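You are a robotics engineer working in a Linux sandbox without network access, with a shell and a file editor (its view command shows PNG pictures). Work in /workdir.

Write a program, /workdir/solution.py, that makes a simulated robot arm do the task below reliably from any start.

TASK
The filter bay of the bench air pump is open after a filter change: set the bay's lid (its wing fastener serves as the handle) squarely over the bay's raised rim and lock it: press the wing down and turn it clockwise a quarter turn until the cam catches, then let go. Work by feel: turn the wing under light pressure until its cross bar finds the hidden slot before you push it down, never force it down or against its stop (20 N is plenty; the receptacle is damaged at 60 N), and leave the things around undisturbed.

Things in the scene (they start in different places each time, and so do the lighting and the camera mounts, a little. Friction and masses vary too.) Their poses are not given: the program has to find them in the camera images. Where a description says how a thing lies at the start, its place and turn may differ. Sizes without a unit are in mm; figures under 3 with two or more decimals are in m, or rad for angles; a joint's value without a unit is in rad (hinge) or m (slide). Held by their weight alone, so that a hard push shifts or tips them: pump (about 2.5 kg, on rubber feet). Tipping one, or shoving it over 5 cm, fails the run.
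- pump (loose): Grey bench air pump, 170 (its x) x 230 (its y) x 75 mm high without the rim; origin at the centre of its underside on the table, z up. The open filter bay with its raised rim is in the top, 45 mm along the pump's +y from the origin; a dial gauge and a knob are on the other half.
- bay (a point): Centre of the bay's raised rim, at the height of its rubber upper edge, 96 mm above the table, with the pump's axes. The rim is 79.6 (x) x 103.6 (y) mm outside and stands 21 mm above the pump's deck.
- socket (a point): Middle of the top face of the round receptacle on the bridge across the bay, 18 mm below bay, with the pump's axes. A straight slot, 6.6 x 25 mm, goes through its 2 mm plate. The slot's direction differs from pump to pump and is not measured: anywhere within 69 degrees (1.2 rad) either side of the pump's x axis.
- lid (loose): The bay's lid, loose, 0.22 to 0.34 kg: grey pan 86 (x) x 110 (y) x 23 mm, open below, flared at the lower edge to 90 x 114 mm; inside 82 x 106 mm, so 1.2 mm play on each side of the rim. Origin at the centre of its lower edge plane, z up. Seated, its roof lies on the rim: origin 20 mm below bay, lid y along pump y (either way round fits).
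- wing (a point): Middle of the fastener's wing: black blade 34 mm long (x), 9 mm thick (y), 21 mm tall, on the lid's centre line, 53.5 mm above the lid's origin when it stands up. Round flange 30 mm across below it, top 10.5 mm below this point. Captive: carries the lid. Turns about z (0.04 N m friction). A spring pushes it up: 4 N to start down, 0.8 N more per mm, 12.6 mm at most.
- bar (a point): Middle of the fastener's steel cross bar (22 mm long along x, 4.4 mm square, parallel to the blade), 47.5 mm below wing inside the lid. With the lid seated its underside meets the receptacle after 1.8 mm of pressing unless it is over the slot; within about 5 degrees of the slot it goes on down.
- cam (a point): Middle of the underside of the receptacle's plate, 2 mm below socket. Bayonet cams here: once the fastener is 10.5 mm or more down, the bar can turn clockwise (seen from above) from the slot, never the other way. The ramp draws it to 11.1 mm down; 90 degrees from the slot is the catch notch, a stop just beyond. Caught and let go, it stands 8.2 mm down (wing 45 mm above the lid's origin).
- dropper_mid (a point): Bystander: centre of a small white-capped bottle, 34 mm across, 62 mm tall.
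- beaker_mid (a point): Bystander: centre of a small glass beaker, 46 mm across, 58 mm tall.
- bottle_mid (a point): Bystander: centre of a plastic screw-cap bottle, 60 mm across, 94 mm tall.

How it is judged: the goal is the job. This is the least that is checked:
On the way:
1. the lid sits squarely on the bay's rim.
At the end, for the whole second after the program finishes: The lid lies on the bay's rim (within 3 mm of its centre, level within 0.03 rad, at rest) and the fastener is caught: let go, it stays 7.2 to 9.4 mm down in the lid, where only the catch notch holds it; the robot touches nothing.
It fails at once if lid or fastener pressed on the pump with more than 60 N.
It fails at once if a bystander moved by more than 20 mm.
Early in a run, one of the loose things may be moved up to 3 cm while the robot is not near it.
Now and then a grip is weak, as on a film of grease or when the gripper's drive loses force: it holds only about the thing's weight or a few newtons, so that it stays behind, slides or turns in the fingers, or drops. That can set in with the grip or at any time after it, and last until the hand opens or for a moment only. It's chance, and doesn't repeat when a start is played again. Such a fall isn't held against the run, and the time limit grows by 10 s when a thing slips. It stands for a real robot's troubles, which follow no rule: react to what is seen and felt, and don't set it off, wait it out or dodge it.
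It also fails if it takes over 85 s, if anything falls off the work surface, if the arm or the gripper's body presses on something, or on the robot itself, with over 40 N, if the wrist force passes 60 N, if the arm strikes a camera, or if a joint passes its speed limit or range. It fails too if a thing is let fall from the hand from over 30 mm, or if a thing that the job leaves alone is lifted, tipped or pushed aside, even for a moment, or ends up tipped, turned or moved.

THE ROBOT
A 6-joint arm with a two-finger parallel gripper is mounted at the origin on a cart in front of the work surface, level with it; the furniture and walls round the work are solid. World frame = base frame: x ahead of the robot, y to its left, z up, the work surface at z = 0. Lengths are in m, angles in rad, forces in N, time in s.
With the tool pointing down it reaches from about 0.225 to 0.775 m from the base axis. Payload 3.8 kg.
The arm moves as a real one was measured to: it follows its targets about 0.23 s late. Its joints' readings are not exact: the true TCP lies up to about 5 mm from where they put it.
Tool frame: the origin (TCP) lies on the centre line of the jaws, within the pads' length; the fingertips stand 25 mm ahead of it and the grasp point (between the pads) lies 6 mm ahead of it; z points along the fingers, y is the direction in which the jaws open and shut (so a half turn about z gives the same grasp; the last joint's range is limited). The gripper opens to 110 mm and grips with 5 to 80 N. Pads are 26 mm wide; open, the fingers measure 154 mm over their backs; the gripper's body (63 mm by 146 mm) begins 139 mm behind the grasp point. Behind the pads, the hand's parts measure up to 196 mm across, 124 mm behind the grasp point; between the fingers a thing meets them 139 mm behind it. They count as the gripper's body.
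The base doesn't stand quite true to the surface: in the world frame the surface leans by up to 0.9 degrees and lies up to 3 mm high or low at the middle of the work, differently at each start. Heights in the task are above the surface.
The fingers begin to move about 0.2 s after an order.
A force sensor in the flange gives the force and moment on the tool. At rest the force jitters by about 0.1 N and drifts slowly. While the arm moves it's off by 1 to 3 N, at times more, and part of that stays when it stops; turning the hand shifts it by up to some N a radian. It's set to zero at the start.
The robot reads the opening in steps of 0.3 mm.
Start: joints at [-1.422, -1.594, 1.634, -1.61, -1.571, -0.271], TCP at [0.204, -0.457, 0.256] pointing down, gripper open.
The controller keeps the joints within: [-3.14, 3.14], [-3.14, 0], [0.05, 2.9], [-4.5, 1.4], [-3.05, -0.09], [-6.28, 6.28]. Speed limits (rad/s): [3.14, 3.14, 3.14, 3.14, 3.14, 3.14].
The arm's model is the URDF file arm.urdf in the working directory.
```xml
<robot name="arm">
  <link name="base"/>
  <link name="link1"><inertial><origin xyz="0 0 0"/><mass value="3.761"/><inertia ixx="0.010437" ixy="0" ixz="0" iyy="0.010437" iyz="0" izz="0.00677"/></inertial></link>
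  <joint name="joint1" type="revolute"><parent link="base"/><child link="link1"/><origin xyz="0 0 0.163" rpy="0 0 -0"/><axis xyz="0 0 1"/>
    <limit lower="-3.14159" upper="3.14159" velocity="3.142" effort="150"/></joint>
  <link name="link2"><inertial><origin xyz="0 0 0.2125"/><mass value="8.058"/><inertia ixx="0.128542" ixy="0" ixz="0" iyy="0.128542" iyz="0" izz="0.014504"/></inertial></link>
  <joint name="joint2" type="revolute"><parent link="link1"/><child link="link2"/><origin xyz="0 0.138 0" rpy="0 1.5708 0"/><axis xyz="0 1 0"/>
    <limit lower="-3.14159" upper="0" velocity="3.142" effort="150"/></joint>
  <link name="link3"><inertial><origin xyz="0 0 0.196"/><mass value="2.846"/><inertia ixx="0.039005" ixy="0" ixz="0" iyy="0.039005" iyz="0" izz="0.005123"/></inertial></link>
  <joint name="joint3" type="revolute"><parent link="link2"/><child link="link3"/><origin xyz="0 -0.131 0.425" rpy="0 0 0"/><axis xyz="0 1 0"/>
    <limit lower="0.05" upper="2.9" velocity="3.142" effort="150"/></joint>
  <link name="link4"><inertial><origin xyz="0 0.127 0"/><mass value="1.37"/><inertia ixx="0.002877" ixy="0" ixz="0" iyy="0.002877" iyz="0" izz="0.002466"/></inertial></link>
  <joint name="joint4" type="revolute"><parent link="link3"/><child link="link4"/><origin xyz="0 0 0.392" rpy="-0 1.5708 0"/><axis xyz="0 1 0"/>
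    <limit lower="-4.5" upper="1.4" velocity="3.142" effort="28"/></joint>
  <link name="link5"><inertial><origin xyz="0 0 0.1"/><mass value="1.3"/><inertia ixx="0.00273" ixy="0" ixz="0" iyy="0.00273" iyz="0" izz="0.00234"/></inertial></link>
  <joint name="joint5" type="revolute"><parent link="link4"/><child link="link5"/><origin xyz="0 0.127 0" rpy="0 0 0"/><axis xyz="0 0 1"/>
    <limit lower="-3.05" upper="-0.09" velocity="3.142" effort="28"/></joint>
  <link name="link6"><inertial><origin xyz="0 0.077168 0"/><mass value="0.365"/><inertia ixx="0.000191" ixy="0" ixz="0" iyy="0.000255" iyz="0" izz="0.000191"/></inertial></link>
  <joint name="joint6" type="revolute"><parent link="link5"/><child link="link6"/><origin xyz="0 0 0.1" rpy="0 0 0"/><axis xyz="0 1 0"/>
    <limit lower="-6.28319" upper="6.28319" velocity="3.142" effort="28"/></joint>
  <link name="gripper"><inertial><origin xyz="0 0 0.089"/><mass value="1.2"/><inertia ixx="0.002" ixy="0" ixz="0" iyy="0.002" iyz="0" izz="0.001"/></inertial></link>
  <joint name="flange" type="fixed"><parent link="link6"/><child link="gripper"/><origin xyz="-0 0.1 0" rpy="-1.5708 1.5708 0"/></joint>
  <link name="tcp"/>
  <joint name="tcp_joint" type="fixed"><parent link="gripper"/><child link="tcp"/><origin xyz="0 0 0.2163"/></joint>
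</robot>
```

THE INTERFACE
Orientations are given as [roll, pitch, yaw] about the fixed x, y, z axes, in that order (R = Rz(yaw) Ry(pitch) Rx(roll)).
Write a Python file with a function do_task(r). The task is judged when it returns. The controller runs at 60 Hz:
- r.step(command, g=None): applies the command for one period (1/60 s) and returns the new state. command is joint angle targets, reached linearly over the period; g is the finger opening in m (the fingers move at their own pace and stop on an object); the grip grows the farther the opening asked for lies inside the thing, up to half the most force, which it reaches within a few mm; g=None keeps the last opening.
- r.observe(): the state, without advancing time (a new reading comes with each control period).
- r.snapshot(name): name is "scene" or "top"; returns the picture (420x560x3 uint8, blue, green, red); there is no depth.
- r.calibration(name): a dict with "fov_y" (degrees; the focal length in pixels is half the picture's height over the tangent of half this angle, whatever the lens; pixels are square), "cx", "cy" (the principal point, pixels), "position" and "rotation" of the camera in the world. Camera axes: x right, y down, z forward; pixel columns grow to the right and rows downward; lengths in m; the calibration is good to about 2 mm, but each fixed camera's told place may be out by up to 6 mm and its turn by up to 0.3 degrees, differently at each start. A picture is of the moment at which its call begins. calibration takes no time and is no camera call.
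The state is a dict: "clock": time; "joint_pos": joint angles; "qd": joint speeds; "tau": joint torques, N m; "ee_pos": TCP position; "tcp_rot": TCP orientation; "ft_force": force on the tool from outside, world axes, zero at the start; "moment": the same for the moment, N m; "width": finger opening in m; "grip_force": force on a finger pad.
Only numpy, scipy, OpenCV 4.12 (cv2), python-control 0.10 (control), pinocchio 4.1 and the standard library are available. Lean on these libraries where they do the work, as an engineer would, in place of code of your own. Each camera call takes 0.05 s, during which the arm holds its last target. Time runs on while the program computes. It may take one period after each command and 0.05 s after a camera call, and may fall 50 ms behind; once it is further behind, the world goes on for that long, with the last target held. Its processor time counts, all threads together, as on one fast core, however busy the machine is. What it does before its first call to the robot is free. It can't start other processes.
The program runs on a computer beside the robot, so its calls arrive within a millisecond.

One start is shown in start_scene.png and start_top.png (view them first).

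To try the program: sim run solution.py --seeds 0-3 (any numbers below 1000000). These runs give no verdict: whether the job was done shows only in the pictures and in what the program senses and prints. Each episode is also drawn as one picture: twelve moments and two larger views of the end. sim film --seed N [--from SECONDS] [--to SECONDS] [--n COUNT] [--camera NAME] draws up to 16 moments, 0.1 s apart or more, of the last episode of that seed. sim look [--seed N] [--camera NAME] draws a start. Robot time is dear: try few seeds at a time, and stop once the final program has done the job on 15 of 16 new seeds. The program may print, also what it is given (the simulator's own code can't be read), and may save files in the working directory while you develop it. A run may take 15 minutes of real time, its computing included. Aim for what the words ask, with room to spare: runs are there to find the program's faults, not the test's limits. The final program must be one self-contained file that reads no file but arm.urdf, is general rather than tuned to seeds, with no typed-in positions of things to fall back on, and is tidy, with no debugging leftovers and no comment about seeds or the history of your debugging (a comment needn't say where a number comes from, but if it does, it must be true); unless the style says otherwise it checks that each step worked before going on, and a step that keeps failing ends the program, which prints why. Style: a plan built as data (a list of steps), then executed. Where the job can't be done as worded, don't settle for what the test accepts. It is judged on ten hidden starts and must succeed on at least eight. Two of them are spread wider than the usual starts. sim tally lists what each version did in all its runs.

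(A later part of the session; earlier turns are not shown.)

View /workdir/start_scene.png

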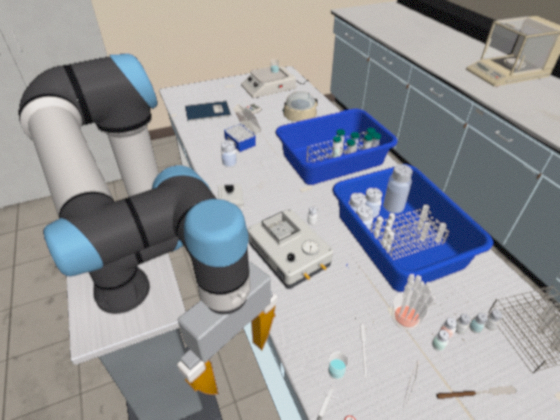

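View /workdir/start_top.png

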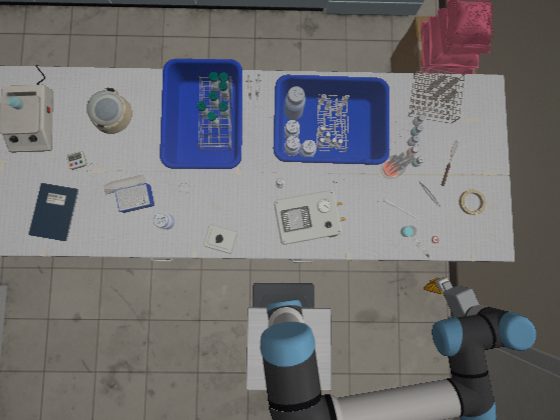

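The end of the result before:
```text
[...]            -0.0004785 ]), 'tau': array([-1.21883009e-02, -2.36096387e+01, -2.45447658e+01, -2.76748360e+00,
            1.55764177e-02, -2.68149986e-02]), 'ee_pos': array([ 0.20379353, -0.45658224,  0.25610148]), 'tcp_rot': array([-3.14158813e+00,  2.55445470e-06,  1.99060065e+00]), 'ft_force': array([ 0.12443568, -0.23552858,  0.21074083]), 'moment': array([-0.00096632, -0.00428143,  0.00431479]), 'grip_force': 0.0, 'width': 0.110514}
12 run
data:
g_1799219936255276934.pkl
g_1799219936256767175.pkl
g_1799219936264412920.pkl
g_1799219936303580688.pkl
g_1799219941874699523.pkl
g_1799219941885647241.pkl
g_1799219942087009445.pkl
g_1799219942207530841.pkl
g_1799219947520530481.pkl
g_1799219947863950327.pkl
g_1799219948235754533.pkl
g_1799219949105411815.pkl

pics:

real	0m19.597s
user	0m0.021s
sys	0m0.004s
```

```bash
cd /workdir; cat > common.py <<'E'
import numpy as np, pickle, glob, cv2
from scipy.spatial.transform import Rotation as Rot
X=[0.42002579,0.43670784,0.40196798,0.39994176,0.43355265,0.39510885,0.41774965,0.41042039,0.40231216,0.40582272,0.42315678,0.38887731]
def load():
    D=[pickle.load(open(f,'rb')) for f in sorted(glob.glob('data/g_*'))]
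    D.sort(key=lambda d: np.argmin([abs(d['top_cal']['position'][0]-x) for x in X]))
    return D
def proj(c,P):
    R=Rot.from_euler('xyz',c['rotation']).as_matrix(); f=210/np.tan(np.radians(c['fov_y'])/2)
    p=(P-c['position'])@R
    return p[...,:2]/p[...,2:]*f+[c['cx'],c['cy']]
E
python3 -c "
from common import *
D=load()
T=[];S=[]
for d in D:
    a=np.mean(d['top'],0).astype(np.uint8);b=np.mean(d['scene'],0).astype(np.uint8)
    T.append(cv2.resize(a[150:280,160:390],None,fx=2.6,fy=2.6,interpolation=cv2.INTER_CUBIC))
    S.append(cv2.resize(b[130:310,170:400],None,fx=2.6,fy=2.6,interpolation=cv2.INTER_CUBIC))
cv2.imwrite('/tmp/t.png',np.vstack([np.hstack(T[i:i+3]) for i in range(0,12,3)]))
cv2.imwrite('/tmp/s.png',np.vstack([np.hstack(S[i:i+3]) for i in range(0,12,3)]))
print(np.std(np.array(D[0]['top'],float),0,ddof=1).mean(),np.std(np.array(D[0]['scene'],float),0,ddof=1).mean())
"
```

View /tmp/t.png

View /tmp/s.png

```text
0.8651368856360157 1.3479103971877153
```

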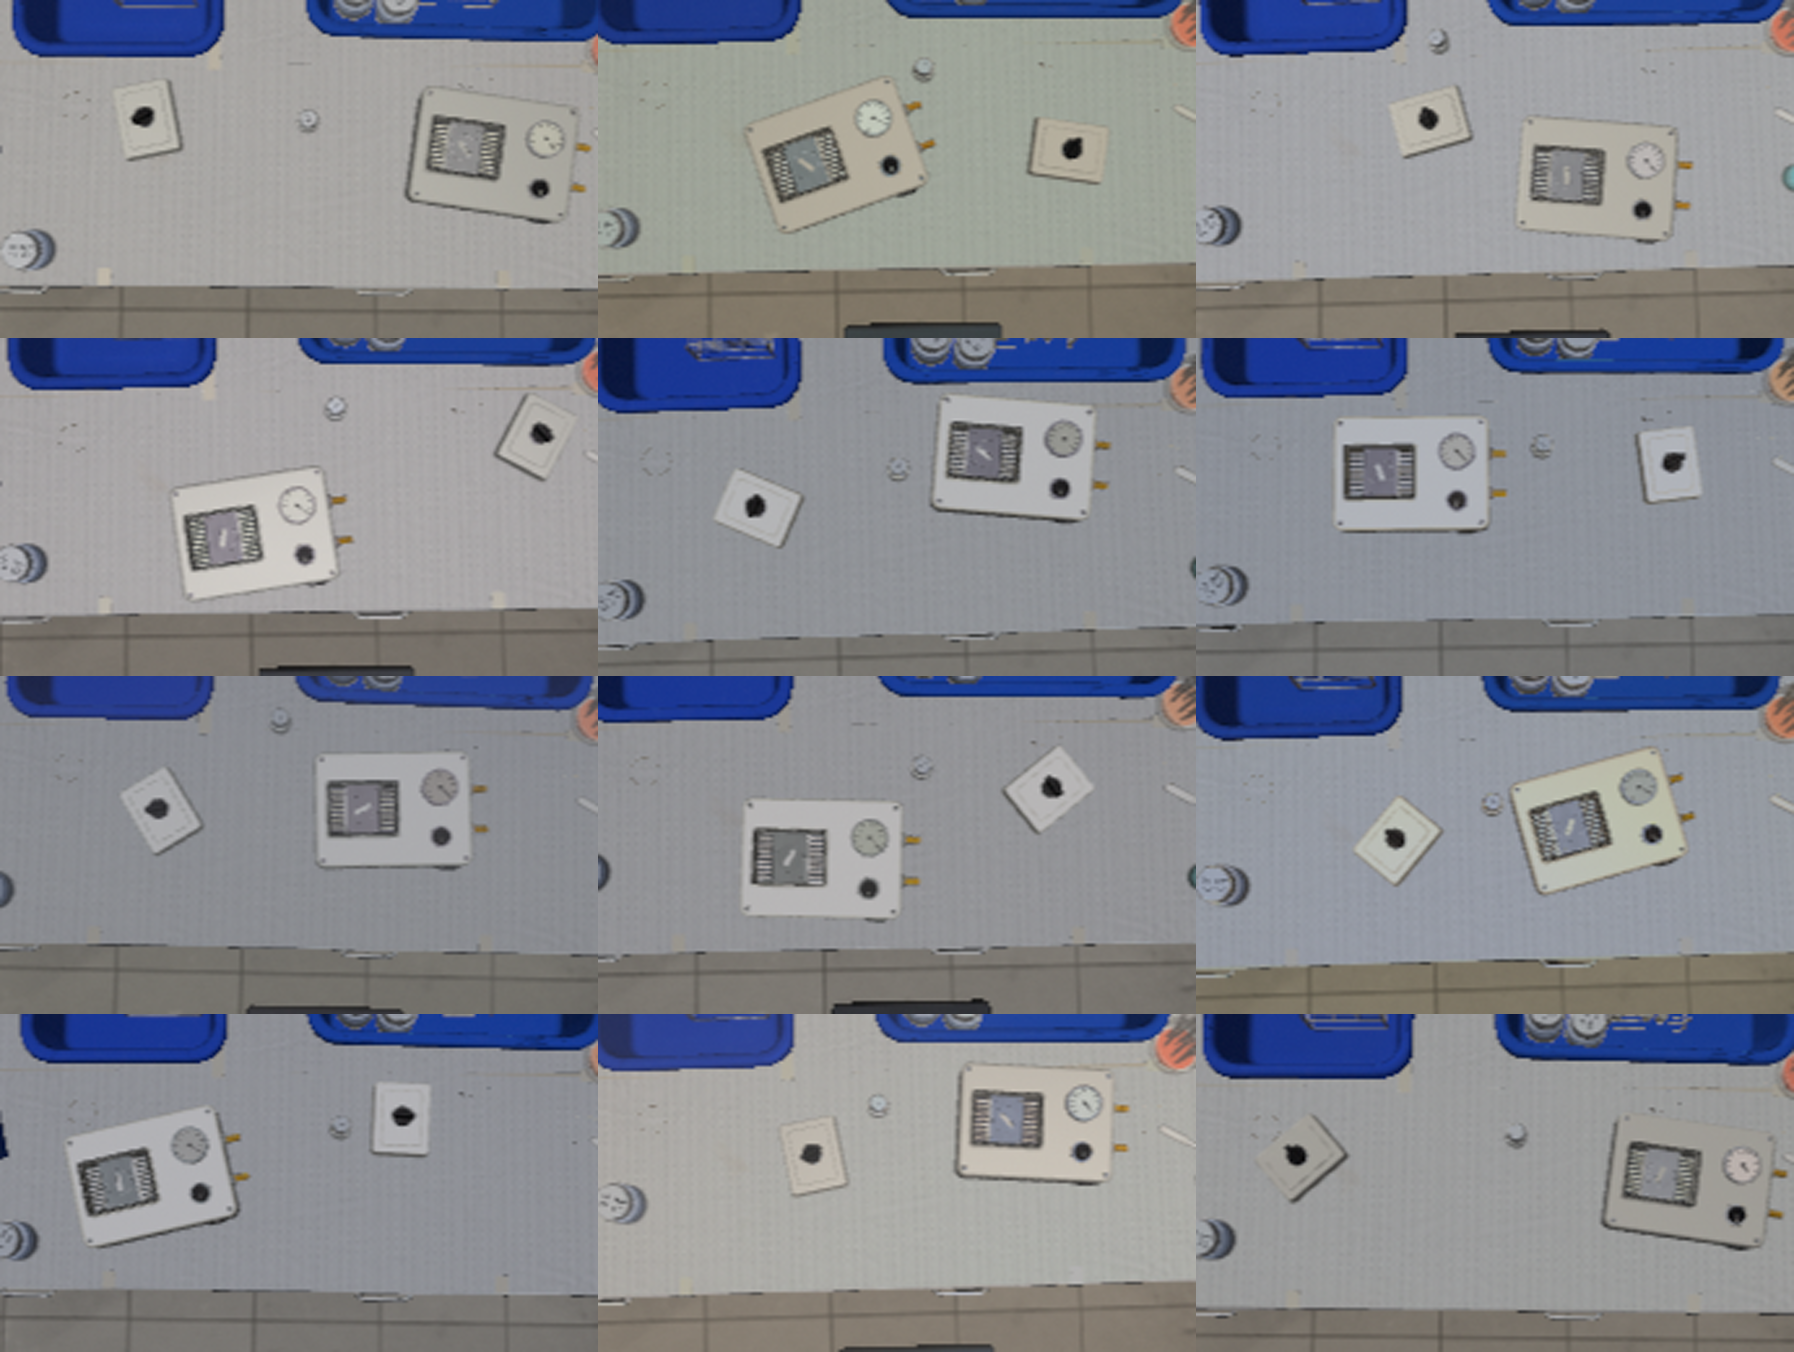

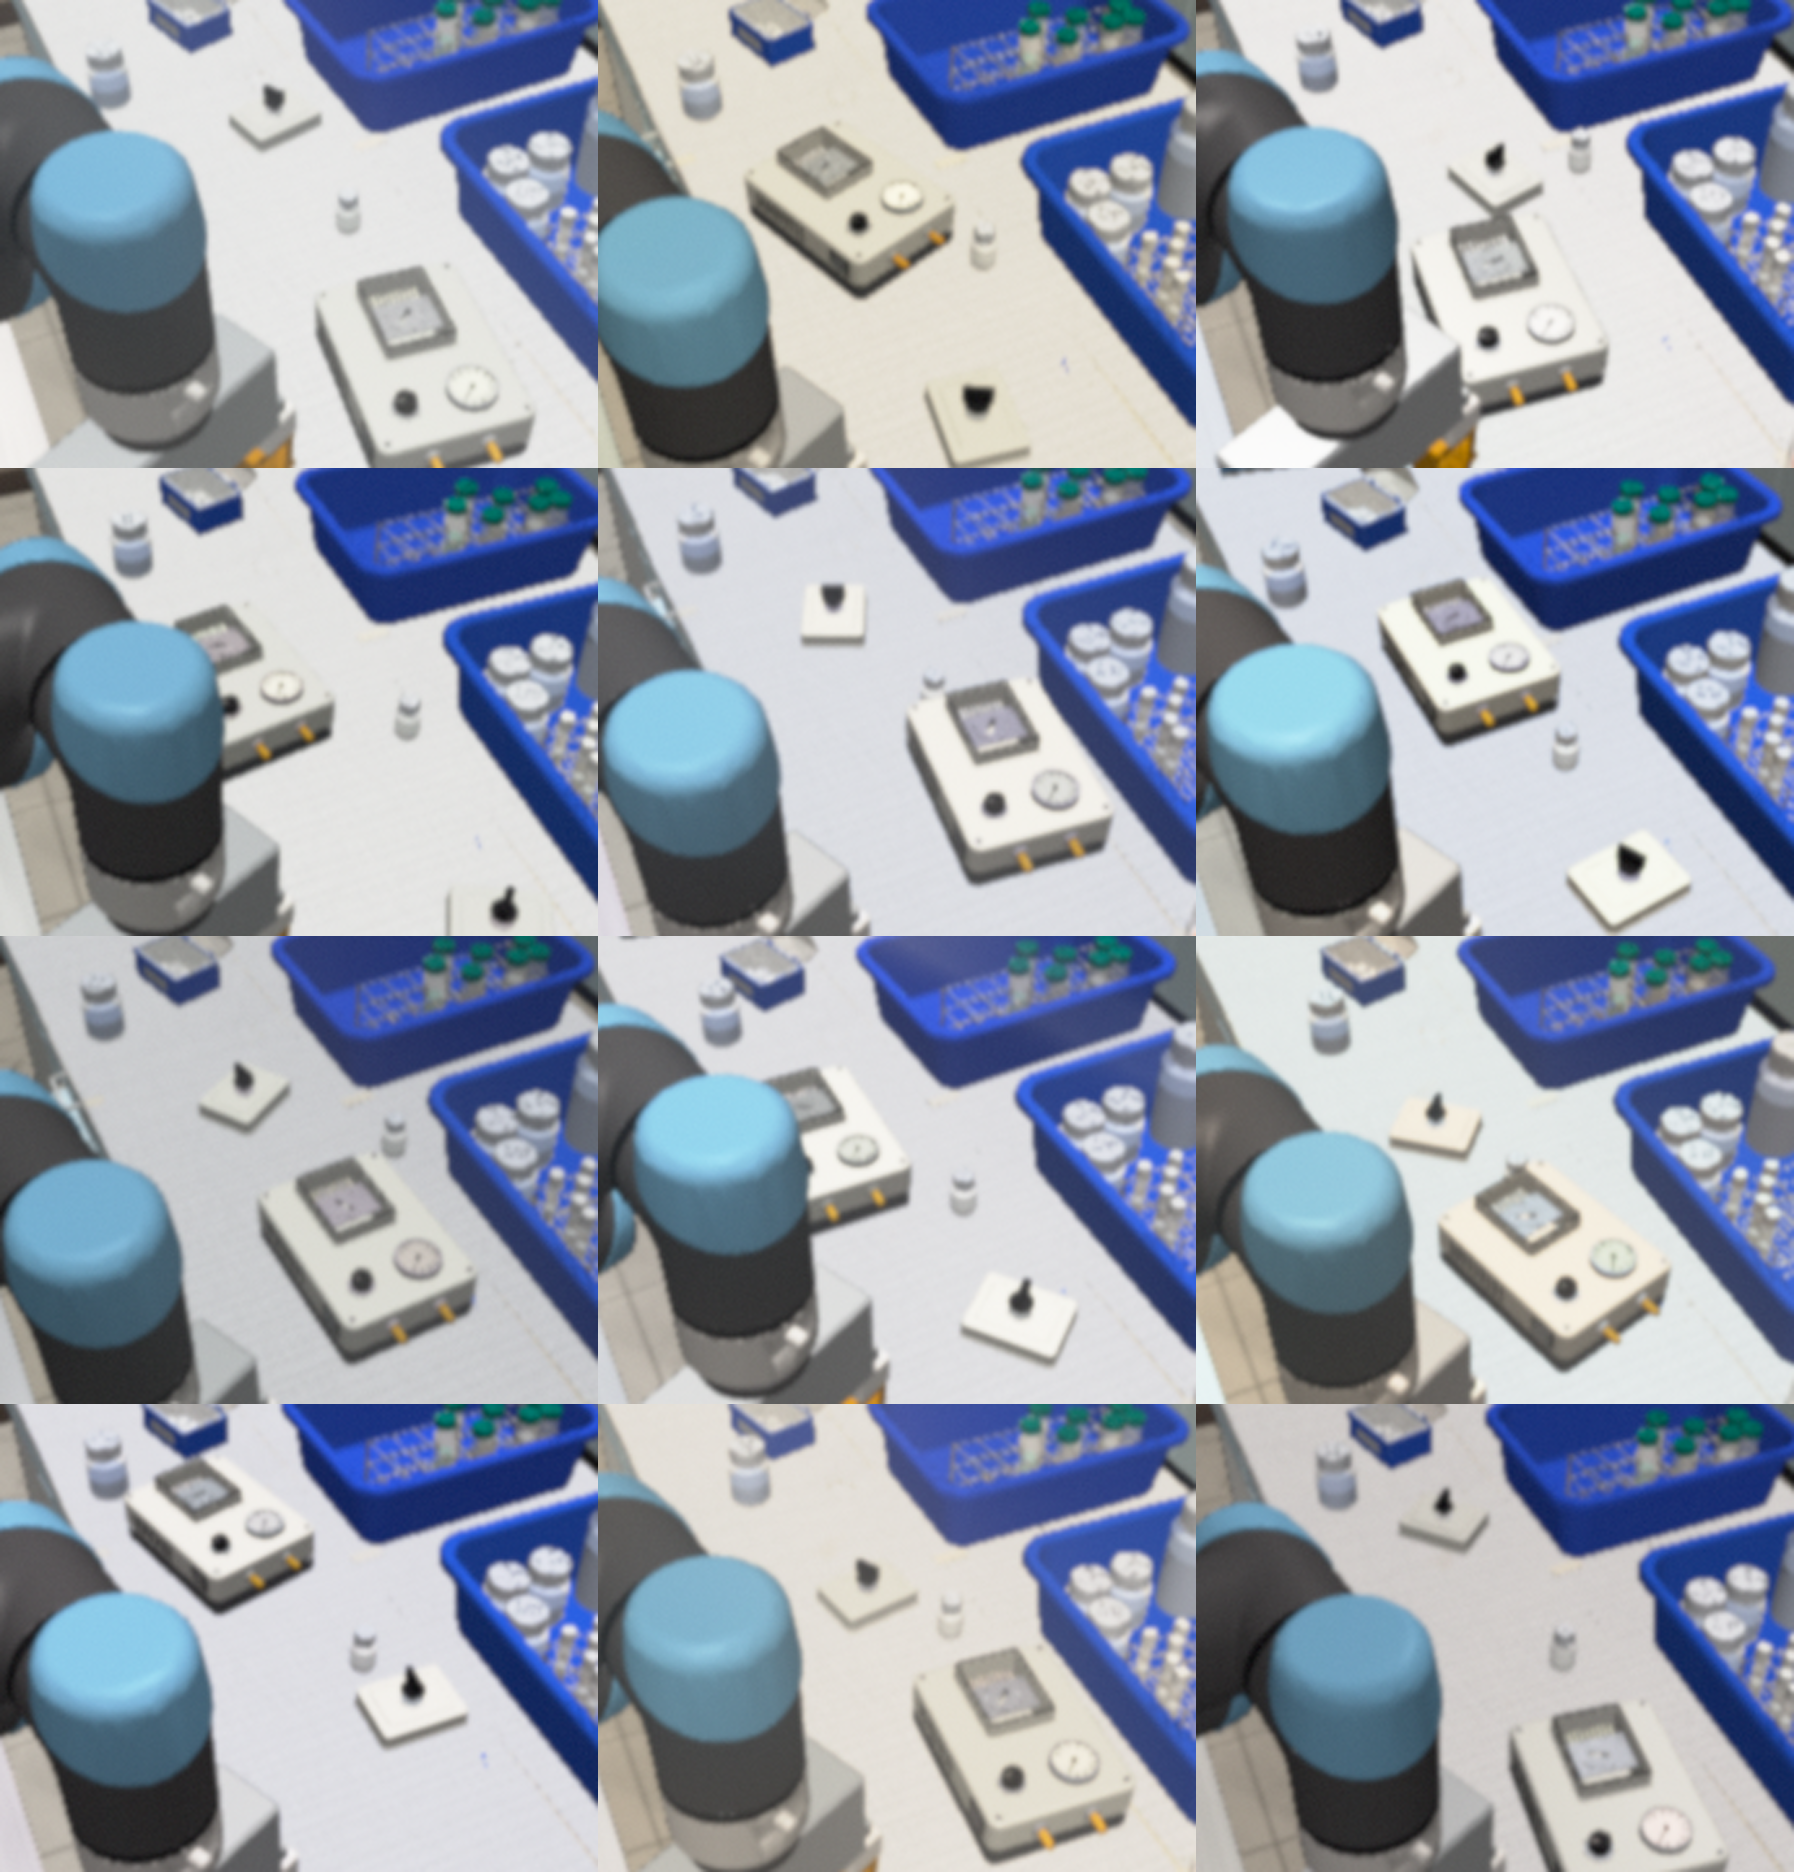

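```bash
cd /workdir; cat > v1.py <<'E'
from common import *
D=load()
L=[(143,117),(1072,149),(1428,119),(541,433),(756,506),(1673,462),(157,808),(1052,787),(1395,838),(402,1115),(811,1153),(1296,1155)]
B=[(465,147),(806,164),(1568,175),(223,538),(984,452),(1379,471),(362,808),(789,857),(1570,826),(119,1182),(1007,1119),(1662,1174)]
def back(c,uv,z):
    R=Rot.from_euler('xyz',c['rotation']).as_matrix(); f=210/np.tan(np.radians(c['fov_y'])/2)
    d=R@np.array([(uv[0]-c['cx'])/f,(uv[1]-c['cy'])/f,1]); return c['position']+d*(z-c['position'][2])/d[2]
def px(p): return ((p[0]%598+.5)/2.6-.5+160,(p[1]%338+.5)/2.6-.5+150)
LW=[back(d['top_cal'],px(l),.048) for d,l in zip(D,L)]
BW=[back(d['top_cal'],px(l),.096) for d,l in zip(D,B)]
if __name__=='__main__':
  T=[];S=[]
  for d,l,b in zip(D,LW,BW):
    print(l.round(3),b.round(3))
    for n,O in (('top',T),('scene',S)):
        a=np.mean(d[n],0).astype(np.uint8)
        for p in (l,b):
            u,v=proj(d[n+'_cal'],p); h=22 if n=='top' else 28
            u0,v0=int(u)-h,int(v)-h
            im=cv2.resize(a[v0:v0+2*h,u0:u0+2*h],(308,308),interpolation=cv2.INTER_NEAREST if n=='top' else cv2.INTER_CUBIC)
            if n=='scene': cv2.circle(im,(int((u-u0+.5)*154/h),int((v-v0+.5)*154/h)),2,(0,0,255),-1)
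            O.append(im)
  cv2.imwrite('/tmp/t.png',np.vstack([np.hstack(T[i:i+6]) for i in range(0,24,6)]))
  cv2.imwrite('/tmp/s.png',np.vstack([np.hstack(S[i:i+6]) for i in range(0,24,6)]))
E
python3 v1.py
```

View /tmp/t.png

View /tmp/s.png

```text
[0.593 0.309 0.048] [ 0.545 -0.159  0.096]
[ 0.508 -0.196  0.048] [0.491 0.189 0.096]
[0.579 0.165 0.048] [ 0.485 -0.04   0.096]
[ 0.601 -0.298  0.048] [0.449 0.174 0.096]
[0.531 0.265 0.048] [ 0.594 -0.067  0.096]
[ 0.568 -0.206  0.048] [0.558 0.229 0.096]
[0.544 0.27  0.048] [ 0.546 -0.034  0.096]
[ 0.572 -0.189  0.048] [0.472 0.192 0.096]
[0.524 0.202 0.048] [ 0.53  -0.055  0.096]
[ 0.61  -0.072  0.048] [0.501 0.34  0.096]
[0.548 0.173 0.048] [ 0.585 -0.117  0.096]
[0.555 0.359 0.048] [ 0.527 -0.168  0.096]
```

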